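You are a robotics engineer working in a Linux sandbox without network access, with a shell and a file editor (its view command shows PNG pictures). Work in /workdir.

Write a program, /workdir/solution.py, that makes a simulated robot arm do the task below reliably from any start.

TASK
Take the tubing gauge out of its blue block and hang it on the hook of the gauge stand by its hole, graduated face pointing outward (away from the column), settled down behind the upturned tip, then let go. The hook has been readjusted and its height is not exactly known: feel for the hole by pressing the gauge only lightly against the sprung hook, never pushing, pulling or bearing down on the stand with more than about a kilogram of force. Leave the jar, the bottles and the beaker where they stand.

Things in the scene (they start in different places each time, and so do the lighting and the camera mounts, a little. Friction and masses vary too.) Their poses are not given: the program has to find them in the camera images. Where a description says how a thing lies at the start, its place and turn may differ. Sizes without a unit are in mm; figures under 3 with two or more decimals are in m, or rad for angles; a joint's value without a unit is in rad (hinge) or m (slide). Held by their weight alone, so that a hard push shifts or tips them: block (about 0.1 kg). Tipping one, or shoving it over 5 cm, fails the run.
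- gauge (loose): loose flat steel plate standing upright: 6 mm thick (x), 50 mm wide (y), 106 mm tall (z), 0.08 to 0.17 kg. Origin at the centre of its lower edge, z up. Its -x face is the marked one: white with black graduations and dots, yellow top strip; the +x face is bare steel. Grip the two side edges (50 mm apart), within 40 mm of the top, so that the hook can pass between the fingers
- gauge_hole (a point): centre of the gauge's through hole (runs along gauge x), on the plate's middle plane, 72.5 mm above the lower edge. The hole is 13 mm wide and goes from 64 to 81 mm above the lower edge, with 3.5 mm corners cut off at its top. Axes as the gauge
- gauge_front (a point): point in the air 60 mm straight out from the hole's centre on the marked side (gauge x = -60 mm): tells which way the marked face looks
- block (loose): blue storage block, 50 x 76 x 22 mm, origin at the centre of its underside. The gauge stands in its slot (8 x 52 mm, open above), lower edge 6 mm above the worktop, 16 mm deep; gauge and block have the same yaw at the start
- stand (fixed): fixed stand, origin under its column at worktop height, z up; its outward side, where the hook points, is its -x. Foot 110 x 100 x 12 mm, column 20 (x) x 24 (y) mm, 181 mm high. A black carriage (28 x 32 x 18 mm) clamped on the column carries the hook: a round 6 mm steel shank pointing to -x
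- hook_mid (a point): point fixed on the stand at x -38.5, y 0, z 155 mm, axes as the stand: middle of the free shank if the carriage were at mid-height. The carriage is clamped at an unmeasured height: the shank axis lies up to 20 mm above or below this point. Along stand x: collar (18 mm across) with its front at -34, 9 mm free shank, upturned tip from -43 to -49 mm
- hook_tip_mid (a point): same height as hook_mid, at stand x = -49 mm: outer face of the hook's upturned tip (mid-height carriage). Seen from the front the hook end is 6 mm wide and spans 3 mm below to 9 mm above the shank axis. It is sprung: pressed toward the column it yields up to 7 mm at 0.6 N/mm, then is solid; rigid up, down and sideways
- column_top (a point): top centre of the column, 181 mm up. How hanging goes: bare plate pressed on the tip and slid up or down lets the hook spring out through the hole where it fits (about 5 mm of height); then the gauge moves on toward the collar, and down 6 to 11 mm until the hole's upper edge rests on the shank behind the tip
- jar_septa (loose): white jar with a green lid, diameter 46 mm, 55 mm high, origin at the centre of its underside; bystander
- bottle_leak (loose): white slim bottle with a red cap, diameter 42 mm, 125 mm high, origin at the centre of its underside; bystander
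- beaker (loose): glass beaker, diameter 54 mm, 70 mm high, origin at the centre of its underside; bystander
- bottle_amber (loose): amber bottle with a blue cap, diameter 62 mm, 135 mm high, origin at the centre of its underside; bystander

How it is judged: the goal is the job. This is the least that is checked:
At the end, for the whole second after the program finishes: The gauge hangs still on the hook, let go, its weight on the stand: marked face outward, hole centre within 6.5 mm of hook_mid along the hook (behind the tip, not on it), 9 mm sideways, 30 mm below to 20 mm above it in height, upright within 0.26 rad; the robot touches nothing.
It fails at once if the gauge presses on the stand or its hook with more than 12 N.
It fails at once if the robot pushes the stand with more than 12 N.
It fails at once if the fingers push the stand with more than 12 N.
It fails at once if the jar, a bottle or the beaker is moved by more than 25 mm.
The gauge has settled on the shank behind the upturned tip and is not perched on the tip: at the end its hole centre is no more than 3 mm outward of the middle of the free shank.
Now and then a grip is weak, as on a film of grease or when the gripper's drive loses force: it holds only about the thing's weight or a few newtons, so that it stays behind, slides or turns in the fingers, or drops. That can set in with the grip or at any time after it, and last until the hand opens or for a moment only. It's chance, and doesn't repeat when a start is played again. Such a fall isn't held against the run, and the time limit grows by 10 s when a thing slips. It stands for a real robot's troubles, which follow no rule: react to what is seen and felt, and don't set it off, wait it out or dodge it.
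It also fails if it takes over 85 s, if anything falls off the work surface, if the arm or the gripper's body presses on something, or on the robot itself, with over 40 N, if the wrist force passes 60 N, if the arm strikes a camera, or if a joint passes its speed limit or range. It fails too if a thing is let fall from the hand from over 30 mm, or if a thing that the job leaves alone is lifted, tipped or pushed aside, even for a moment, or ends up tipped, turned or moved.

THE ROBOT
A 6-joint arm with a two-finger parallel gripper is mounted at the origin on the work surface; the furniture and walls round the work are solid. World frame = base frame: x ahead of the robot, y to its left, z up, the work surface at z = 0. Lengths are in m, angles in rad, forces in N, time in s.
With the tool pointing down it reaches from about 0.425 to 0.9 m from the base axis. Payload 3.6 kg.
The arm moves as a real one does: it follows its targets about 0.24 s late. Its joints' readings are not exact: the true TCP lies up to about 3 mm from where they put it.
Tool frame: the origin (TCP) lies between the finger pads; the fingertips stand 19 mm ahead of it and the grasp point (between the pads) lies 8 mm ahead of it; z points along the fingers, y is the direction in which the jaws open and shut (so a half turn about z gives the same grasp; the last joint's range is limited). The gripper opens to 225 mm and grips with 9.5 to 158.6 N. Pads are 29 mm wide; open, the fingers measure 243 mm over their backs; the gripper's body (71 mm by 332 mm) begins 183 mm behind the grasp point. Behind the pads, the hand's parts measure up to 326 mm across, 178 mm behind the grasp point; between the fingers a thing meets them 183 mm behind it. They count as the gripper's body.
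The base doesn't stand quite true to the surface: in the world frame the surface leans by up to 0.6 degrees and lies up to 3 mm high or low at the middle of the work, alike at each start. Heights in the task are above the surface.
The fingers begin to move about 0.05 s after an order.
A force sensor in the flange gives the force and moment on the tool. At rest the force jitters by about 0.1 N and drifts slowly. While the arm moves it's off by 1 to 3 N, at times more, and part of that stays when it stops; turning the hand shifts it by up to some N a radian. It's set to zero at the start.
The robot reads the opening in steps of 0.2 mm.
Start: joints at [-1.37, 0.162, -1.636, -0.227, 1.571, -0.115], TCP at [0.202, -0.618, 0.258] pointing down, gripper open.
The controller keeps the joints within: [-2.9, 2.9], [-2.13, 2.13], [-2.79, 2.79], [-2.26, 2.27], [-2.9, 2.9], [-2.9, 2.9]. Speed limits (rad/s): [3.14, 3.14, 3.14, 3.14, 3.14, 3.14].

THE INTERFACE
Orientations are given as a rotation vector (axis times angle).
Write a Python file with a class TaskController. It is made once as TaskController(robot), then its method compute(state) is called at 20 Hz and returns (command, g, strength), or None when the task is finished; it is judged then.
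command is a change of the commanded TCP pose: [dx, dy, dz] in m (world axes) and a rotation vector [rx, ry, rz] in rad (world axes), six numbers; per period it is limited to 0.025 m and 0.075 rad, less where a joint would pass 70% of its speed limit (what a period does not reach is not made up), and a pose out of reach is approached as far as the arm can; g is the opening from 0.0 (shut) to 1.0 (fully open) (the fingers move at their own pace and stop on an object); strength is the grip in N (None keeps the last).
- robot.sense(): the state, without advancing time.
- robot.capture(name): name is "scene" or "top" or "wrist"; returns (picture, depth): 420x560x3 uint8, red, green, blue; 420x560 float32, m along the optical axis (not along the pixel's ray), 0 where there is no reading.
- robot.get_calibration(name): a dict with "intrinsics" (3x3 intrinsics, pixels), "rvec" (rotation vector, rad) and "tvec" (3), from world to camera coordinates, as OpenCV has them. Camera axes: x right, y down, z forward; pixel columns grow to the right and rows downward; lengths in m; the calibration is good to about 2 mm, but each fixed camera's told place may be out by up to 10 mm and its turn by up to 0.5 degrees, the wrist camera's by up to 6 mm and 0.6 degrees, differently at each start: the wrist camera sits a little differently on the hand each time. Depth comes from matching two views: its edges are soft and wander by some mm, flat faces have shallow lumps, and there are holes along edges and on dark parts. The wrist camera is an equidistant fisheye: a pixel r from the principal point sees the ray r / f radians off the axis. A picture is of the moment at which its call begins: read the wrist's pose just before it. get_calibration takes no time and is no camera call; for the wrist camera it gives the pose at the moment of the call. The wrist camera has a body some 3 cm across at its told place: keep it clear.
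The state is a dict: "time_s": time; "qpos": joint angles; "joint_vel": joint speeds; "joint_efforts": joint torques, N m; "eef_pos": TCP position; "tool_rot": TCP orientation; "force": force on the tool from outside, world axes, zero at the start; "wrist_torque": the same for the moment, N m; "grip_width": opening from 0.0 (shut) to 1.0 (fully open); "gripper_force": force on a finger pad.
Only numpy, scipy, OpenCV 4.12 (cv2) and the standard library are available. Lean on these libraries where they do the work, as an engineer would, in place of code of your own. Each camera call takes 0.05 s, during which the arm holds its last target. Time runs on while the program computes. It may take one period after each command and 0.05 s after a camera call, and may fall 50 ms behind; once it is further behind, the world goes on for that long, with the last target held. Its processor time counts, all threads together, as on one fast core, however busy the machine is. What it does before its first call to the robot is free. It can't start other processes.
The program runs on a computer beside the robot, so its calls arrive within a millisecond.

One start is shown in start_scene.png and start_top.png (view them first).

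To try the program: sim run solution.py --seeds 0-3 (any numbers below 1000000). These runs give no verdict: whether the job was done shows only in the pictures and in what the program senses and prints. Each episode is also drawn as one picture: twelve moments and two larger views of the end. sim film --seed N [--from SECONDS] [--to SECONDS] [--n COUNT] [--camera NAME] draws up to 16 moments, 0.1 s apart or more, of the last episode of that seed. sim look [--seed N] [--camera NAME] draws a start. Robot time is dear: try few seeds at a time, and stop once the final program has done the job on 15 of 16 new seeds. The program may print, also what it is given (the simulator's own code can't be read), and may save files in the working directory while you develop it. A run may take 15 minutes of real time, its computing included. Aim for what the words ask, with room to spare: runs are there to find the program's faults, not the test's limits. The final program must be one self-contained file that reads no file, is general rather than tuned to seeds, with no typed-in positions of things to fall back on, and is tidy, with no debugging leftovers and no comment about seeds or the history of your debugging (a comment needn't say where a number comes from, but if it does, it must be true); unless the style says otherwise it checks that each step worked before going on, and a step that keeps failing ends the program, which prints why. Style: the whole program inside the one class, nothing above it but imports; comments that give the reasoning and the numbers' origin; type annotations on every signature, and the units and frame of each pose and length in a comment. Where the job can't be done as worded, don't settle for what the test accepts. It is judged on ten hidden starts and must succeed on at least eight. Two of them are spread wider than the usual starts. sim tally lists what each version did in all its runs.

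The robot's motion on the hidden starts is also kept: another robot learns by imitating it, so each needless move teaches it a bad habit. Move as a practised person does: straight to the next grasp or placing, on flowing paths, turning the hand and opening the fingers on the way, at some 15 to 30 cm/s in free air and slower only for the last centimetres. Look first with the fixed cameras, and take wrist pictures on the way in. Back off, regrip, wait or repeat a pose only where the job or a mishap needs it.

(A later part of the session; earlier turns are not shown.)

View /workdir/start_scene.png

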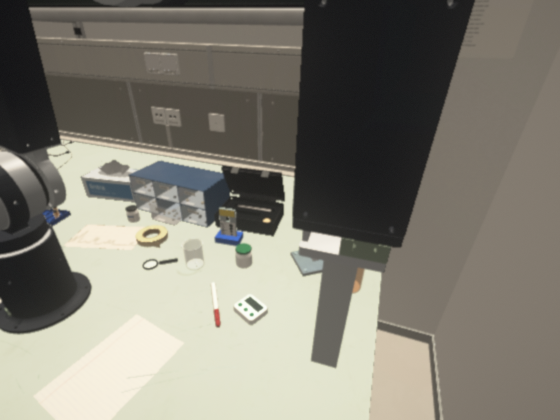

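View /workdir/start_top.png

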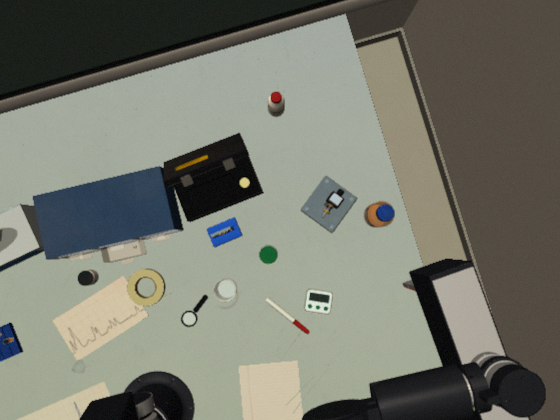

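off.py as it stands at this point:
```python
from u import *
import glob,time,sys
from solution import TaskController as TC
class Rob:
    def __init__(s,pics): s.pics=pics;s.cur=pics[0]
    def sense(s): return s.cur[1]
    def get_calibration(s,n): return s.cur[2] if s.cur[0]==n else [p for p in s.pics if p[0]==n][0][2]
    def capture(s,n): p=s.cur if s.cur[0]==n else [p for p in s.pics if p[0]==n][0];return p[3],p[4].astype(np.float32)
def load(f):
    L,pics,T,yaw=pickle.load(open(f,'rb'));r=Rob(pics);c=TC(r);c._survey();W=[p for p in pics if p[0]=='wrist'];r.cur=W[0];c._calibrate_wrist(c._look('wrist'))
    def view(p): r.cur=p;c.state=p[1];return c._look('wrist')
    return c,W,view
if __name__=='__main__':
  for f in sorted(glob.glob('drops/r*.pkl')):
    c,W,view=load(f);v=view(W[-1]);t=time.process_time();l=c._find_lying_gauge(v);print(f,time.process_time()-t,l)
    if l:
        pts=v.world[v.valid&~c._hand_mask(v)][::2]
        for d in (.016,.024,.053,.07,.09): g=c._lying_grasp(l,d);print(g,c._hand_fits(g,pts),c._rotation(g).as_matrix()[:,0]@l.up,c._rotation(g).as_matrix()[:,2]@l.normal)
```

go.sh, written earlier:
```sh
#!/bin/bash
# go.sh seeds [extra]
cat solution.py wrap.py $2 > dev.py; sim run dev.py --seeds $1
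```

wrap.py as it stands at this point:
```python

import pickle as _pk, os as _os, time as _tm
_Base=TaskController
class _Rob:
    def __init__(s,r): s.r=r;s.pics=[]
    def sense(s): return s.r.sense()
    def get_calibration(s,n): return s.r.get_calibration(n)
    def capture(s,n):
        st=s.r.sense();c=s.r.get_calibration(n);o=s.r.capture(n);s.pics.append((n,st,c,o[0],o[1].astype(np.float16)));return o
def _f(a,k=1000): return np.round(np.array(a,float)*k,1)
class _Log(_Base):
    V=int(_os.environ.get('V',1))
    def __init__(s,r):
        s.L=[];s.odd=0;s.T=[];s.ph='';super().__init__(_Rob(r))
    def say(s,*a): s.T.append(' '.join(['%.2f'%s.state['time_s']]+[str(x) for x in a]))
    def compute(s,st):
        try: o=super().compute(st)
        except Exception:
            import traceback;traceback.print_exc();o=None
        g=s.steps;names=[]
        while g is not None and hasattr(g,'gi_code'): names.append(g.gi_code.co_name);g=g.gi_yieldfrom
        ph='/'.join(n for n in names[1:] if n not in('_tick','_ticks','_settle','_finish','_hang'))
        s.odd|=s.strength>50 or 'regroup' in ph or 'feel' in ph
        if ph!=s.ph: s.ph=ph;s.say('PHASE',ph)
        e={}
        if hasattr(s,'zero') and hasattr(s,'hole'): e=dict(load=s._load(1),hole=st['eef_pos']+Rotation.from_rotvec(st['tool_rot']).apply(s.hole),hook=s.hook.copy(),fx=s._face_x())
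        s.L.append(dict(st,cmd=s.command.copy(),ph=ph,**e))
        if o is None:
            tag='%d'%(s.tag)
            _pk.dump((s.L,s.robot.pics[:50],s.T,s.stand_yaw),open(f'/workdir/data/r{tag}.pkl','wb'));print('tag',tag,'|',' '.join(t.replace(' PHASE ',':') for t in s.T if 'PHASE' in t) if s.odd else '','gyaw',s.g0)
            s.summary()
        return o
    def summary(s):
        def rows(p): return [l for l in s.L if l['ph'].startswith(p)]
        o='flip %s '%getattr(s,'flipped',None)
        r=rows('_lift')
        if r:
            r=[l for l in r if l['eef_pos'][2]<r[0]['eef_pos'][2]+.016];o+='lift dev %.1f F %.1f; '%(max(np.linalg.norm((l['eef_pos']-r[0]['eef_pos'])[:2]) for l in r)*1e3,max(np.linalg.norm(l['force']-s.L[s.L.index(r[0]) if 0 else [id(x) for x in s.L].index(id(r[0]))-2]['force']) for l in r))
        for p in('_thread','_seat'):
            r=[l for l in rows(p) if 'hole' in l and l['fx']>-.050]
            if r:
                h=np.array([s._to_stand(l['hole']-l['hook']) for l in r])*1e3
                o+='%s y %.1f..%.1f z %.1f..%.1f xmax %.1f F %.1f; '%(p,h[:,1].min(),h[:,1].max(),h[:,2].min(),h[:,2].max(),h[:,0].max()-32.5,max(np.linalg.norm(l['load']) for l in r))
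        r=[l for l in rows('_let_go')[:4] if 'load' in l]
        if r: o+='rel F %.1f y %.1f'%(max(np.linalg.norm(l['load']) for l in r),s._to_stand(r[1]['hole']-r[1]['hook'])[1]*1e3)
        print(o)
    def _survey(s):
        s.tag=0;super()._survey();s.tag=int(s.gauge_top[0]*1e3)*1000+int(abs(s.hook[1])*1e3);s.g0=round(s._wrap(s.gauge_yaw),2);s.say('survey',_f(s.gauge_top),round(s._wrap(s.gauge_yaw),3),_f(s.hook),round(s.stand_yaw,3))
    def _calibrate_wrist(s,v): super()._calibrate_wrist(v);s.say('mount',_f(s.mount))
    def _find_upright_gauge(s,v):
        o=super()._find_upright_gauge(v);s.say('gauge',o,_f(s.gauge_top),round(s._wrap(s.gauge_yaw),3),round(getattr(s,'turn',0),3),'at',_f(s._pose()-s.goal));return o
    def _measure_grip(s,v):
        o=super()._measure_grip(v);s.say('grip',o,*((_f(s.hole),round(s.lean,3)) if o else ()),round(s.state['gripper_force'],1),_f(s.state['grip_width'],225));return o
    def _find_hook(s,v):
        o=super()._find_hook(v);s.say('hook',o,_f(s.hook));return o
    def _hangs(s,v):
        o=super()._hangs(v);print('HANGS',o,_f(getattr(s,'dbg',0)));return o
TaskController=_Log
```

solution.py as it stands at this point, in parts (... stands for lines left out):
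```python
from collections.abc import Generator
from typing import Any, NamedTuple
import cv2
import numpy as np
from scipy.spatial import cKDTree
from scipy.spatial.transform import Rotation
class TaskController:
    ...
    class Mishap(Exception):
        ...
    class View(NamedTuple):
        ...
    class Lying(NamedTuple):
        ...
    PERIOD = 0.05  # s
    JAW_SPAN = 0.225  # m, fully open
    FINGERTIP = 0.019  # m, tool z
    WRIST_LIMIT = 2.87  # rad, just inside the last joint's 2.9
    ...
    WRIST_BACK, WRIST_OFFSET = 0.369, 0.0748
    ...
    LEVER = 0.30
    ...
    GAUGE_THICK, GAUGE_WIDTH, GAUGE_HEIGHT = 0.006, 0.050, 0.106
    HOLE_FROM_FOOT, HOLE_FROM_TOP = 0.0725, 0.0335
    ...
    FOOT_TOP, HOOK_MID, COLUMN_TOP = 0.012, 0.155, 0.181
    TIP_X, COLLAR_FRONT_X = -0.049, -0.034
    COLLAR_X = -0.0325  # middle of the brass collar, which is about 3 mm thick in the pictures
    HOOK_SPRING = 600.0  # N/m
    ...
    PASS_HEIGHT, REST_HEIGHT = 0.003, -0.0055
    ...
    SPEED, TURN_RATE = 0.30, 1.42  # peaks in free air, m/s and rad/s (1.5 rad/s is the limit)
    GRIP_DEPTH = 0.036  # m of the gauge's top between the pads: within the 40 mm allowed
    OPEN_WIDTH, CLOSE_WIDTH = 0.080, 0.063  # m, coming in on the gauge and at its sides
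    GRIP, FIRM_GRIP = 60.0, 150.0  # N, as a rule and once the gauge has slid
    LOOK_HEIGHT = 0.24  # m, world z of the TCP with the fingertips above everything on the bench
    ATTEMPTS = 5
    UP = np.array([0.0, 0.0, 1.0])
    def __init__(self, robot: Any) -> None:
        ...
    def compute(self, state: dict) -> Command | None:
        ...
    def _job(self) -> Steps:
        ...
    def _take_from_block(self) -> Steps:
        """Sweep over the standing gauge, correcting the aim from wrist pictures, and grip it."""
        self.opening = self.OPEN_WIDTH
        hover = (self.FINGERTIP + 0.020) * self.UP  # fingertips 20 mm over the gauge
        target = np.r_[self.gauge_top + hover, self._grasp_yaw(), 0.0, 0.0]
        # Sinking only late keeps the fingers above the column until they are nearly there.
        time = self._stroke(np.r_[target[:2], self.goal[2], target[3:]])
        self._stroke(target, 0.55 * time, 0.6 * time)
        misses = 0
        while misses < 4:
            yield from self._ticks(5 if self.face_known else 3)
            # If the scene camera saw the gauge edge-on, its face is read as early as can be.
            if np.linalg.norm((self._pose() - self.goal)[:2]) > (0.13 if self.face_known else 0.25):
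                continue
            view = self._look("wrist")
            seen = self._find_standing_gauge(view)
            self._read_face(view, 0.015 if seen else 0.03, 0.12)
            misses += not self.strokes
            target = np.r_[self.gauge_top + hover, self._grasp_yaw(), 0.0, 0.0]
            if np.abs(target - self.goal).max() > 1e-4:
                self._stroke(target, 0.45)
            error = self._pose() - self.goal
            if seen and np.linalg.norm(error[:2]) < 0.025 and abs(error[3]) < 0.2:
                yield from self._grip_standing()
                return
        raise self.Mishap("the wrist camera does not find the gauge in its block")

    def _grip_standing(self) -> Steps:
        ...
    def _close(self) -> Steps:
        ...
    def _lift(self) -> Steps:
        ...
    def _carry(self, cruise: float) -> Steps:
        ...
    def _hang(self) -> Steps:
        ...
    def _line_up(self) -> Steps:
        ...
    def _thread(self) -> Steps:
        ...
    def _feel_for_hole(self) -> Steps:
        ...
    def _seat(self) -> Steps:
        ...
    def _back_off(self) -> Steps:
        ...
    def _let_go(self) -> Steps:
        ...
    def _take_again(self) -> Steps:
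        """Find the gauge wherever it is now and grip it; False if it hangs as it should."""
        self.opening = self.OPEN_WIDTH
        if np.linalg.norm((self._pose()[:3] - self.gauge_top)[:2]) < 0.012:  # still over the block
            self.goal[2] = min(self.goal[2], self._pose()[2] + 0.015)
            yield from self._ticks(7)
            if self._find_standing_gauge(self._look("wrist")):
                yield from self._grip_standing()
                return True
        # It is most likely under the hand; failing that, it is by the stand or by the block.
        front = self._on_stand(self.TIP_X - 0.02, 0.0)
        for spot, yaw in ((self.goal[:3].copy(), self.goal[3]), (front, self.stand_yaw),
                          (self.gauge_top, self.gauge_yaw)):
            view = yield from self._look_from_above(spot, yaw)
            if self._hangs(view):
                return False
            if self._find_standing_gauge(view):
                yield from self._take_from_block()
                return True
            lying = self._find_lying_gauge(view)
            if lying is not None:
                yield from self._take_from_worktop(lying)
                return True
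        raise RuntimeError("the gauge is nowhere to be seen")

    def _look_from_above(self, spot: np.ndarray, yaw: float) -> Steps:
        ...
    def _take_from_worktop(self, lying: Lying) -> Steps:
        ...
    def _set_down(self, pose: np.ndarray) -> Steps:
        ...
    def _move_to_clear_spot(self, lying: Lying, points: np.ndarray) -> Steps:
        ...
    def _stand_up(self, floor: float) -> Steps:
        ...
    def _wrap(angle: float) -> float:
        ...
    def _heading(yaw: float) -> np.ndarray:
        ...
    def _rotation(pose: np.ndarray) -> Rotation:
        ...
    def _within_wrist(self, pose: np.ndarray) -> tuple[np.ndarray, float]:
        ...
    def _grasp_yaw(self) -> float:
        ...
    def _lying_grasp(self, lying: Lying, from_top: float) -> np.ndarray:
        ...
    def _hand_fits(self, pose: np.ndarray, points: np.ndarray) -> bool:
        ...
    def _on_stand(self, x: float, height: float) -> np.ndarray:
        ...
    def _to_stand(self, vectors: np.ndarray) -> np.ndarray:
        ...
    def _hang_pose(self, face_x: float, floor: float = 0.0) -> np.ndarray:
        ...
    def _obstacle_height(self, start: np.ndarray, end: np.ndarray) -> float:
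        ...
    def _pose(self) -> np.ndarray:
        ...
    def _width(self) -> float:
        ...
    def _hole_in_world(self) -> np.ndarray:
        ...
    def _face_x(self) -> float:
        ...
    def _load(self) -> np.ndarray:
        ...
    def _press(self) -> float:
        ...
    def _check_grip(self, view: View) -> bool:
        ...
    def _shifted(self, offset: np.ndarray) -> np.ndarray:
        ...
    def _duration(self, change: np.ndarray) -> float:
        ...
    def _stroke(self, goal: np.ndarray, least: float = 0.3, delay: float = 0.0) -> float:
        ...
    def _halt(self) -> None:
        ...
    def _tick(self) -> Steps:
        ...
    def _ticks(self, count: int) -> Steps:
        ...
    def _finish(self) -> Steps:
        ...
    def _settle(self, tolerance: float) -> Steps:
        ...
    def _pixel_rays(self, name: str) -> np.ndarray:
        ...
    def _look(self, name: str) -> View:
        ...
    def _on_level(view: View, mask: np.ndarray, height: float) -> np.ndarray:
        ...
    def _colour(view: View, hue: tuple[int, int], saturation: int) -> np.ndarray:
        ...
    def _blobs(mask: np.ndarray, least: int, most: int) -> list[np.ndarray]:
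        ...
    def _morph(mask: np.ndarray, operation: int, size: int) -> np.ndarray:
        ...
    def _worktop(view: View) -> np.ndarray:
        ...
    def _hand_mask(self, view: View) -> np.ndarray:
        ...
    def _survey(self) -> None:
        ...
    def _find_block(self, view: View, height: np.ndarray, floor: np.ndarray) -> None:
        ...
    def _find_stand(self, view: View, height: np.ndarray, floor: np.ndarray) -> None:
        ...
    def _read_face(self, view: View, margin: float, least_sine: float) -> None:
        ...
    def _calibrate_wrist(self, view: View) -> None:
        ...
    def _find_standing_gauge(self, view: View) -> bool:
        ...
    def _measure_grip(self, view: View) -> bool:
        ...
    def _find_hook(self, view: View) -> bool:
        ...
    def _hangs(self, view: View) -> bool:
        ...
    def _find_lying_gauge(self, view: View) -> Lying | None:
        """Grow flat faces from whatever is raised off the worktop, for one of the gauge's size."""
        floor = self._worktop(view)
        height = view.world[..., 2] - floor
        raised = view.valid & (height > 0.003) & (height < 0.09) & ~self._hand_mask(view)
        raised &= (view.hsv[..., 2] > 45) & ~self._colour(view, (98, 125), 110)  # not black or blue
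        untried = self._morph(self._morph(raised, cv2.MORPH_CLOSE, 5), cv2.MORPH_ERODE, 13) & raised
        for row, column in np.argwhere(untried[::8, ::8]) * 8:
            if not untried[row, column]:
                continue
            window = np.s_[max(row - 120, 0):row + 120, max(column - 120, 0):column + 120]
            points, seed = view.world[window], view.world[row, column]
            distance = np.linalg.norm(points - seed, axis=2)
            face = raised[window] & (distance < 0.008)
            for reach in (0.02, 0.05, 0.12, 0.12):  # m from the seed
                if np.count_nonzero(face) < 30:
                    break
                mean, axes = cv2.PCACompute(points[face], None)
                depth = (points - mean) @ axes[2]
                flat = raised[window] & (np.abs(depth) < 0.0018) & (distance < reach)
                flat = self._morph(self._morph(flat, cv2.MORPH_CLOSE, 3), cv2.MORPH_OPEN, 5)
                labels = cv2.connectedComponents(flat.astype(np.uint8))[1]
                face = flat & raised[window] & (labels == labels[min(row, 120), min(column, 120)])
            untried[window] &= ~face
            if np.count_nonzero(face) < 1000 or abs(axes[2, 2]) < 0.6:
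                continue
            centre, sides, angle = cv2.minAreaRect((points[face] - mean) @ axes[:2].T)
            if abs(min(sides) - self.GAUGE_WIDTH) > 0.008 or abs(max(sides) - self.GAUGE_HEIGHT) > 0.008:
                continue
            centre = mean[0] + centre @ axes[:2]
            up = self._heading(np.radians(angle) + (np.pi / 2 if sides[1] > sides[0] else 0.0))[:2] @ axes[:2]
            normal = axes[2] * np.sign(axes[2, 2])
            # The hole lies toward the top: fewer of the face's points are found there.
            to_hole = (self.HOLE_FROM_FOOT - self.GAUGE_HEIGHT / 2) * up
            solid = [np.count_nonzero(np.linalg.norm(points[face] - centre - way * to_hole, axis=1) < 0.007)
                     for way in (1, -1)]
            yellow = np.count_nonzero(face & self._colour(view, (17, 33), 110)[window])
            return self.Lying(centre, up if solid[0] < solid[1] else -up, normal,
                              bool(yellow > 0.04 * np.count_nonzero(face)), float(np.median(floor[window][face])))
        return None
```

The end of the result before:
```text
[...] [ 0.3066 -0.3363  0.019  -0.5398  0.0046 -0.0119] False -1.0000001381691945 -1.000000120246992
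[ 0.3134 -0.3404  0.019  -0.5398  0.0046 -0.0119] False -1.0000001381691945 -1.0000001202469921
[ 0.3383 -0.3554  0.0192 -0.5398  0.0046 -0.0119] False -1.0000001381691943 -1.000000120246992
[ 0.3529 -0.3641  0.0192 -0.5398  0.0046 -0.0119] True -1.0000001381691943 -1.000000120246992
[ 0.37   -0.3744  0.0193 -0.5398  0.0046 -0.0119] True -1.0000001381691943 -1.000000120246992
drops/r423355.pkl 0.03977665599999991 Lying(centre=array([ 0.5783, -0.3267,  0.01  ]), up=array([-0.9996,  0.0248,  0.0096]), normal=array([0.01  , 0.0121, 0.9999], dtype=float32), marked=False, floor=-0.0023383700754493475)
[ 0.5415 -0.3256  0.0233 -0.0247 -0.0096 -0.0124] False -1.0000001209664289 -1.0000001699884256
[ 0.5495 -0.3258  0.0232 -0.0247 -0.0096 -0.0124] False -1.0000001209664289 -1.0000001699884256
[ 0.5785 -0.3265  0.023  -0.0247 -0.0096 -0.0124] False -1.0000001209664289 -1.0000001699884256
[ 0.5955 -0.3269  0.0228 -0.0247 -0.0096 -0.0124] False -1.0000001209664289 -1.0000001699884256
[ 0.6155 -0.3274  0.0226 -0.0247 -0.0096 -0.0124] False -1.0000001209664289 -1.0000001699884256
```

```bash
cd /workdir; python3 - <<'E'
s=open('solution.py').read()
s=s.replace('''            yellow = np.count_nonzero(face & self''','''            # The column can cut the stand's foot down to just the gauge's size.
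            on_foot = np.linalg.norm((centre - self._on_stand(0.0, 0.0))[:2]) < 0.065
            if min(solid) > 0.7 * max(solid) or (
                    on_foot and np.median(np.abs(height[window][face] - self.FOOT_TOP)) < 0.002):
                continue
            yellow = np.count_nonzero(face & self''')
open('solution.py','w').write(s)
w=open('wrap.py').read()
w=w.replace("_find_upright_gauge","_find_standing_gauge").replace("round(getattr(s,'turn',0),3),","")
w=w.replace("hasattr(s,'zero') and hasattr(s,'hole')","s.hole.any()").replace("s._load(1)","s._load()").replace("'regroup' in ph","'again' in ph")
w=w.replace("print('HANGS',o,_f(getattr(s,'dbg',0)));","print('HANGS',o);").replace("s.robot.pics[:50]","s.robot.pics[:3]+s.robot.pics[3:][-47:]")
w=w.replace("TaskController=_Log","""    def _find_lying_gauge(s,v):
        o=super()._find_lying_gauge(v);s.say('lying',o);return o
TaskController=_Log""")
w=w.replace("o='flip %s '%getattr(s,'flipped',None)","o='flip %s gmin %.0f '%(s.flipped,min([l['gripper_force'] for l in rows('_lift')[2:]+rows('_carry')+rows('_line')+rows('_thread')+rows('_seat')]+[999]))")
open('wrap.py','w').write(w)
E
python3 off.py
cat > x2.py <<'E'

class _X(TaskController):
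    dropped=False
    def _carry(s,cruise):
        t0=s.clock
        for c in super()._carry(cruise):
            if not s.dropped and s.clock>t0+.45:
                s.dropped=True
                for _ in range(4): yield c[0],.053/.225,c[2];c=(c[0]*0,c[1],c[2])
                continue
            yield c
TaskController=_X
E
sed -i 's/^    def _carry(s,cruise):/    def _carry(s,cruise):/' x2.py; rm -f data/r*; ./go.sh 8,9,11 x2.py | grep -v -e printed
```

```text
drops/r380442.pkl 0.06791350599999979 Lying(centre=array([ 0.2941, -0.3658,  0.0135]), up=array([-0.7145, -0.6624,  0.2252]), normal=array([0.1681, 0.1499, 0.9743], dtype=float32), marked=False, floor=-0.003176721278578043)
[ 0.2699 -0.3884  0.0345  0.7466 -0.2271  0.0042] True -1.0000000645995408 -1.0000000453157634
[ 0.2756 -0.3831  0.0327  0.7466 -0.2271  0.0042] True -1.0000000645995408 -1.0000000453157634
[ 0.2963 -0.3639  0.0262  0.7466 -0.2271  0.0042] True -1.0000000645995408 -1.0000000453157634
[ 0.3085 -0.3526  0.0224  0.7466 -0.2271  0.0042] True -1.0000000645995408 -1.0000000453157634
[ 0.3228 -0.3393  0.0179  0.7466 -0.2271  0.0042] True -1.0000000645995408 -1.0000000453157634
drops/r411431.pkl 0.12647816700000014 Lying(centre=array([ 0.3383, -0.3555,  0.0062]), up=array([-0.8578,  0.5139, -0.0046]), normal=array([0.0022, 0.0125, 0.9999], dtype=float32), marked=False, floor=0.0003611781867220998)
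[ 0.3066 -0.3363  0.019  -0.5398  0.0046 -0.0119] False -1.0000001381691945 -1.000000120246992
[ 0.3134 -0.3404  0.019  -0.5398  0.0046 -0.0119] False -1.0000001381691945 -1.0000001202469921
[ 0.3383 -0.3554  0.0192 -0.5398  0.0046 -0.0119] False -1.0000001381691943 -1.000000120246992
[ 0.3529 -0.3641  0.0192 -0.5398  0.0046 -0.0119] True -1.0000001381691943 -1.000000120246992
[ 0.37   -0.3744  0.0193 -0.5398  0.0046 -0.0119] True -1.0000001381691943 -1.000000120246992
drops/r423355.pkl 0.09253387600000007 Lying(centre=array([ 0.5158, -0.2967,  0.0166]), up=array([ 0.9988, -0.0484,  0.0047]), normal=array([0.0235, 0.5657, 0.8243], dtype=float32), marked=True, floor=-0.0020220433361828327)
[ 0.553  -0.2911  0.0275 -3.1933 -0.0047  0.6019] False -0.9999994839121985 -0.9999995298452692
[ 0.545  -0.2907  0.0274 -3.1933 -0.0047  0.6019] False -0.9999994839121985 -0.9999995298452692
[ 0.5161 -0.2893  0.0273 -3.1933 -0.0047  0.6019] False -0.9999994839121985 -0.9999995298452692
[ 0.4991 -0.2885  0.0272 -3.1933 -0.0047  0.6019] False -0.9999994839121985 -0.9999995298452692
[ 0.4791 -0.2875  0.0271 -3.1933 -0.0047  0.6019] False -0.9999994839121985 -0.9999995298452692
seed 8: stopped at 18.05 s: the force at the wrist passed 60 N (18.05 s)
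  peaks (forces smoothed over 0.04 s; joint_speed as a share of its limit): {'wrist_N': 63.04, 'joint_speed': 0.45}
    Mishap: the gauge has left the fingers.
    HANGS False
seed 9: ran (9.77 s, 0.07 s of it while the program computed)
  peaks (forces smoothed over 0.04 s; joint_speed as a share of its limit): {'wrist_N': 6.53, 'joint_speed': 0.21}
    Mishap: the gauge has left the fingers.
    HANGS False
    HANGS False
    HANGS False
    Stopped: the gauge is nowhere to be seen.
    tag 411431 | 0.00:_take_from_block 2.50:_take_from_block/_grip_standing 3.60:_take_from_block/_grip_standing/_close 3.80:_lift 4.45:_carry 5.30:_line_up 5.40:_take_again/_look_from_above 8.35: gyaw 0.37
    flip False gmin 0 lift dev 1.7 F 7.2; 
seed 11: ran (34.65 s)
  peaks (forces smoothed over 0.04 s; joint_speed as a share of its limit): {'wrist_N': 34.22, 'joint_speed': 0.45}
    Mishap: the gauge has left the fingers.
    HANGS False
    Mishap: the gauge has left the fingers.
    HANGS False
    Mishap: the gauge has left the fingers.
    HANGS False
    Mishap: the gauge has left the fingers.
    HANGS False
    Mishap: the gauge has left the fingers.
    Stopped: 5 attempts in a row went wrong.
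    tag 380442 | 0.00:_take_from_block 2.50:_take_from_block/_grip_standing 3.60:_take_from_block/_grip_standing/_close 3.80:_lift 4.45:_carry 5.40:_take_again/_look_from_above 6.30:_take_again/_take_from_worktop/_look_from_above 7.25:_take_again/_take_from_worktop/_set_down 9.90:_take_again/_take_from_worktop/_close 10.10:_take_again/_take_from_worktop/_stand_up 12.60:_take_again/_look_from_above 14.05:_take_again/_take_from_worktop/_look_from_above 14.70:_take_again/_take_from_worktop/_set_down 17.30:_take_again/_take_from_worktop/_close 17.50:_take_again/_take_from_worktop/_stand_up 19.40:_take_again/_look_from_above 20.85:_take_again/_take_from_worktop/_look_from_above 21.50:_take_again/_take_from_worktop/_set_down 24.15:_take_again/_take_from_worktop/_close 24.35:_take_again/_take_from_worktop/_stand_up 25.80:_take_again/_look_from_above 27.25:_take_again/_take_from_worktop/_look_from_above 27.90:_take_again/_take_from_worktop/_set_down 30.50:_take_again/_take_from_worktop/_close 30.70:_take_again/_take_from_worktop/_stand_up 33.35: gyaw -1.68
    flip False gmin 0 lift dev 1.8 F 8.3; 
seed 8 drawn, picture: /workdir/pics/film_34_8.png
seed 9 drawn, picture: /workdir/pics/film_34_9.png
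seed 11 drawn, picture: /workdir/pics/film_34_11.png
3 run
```

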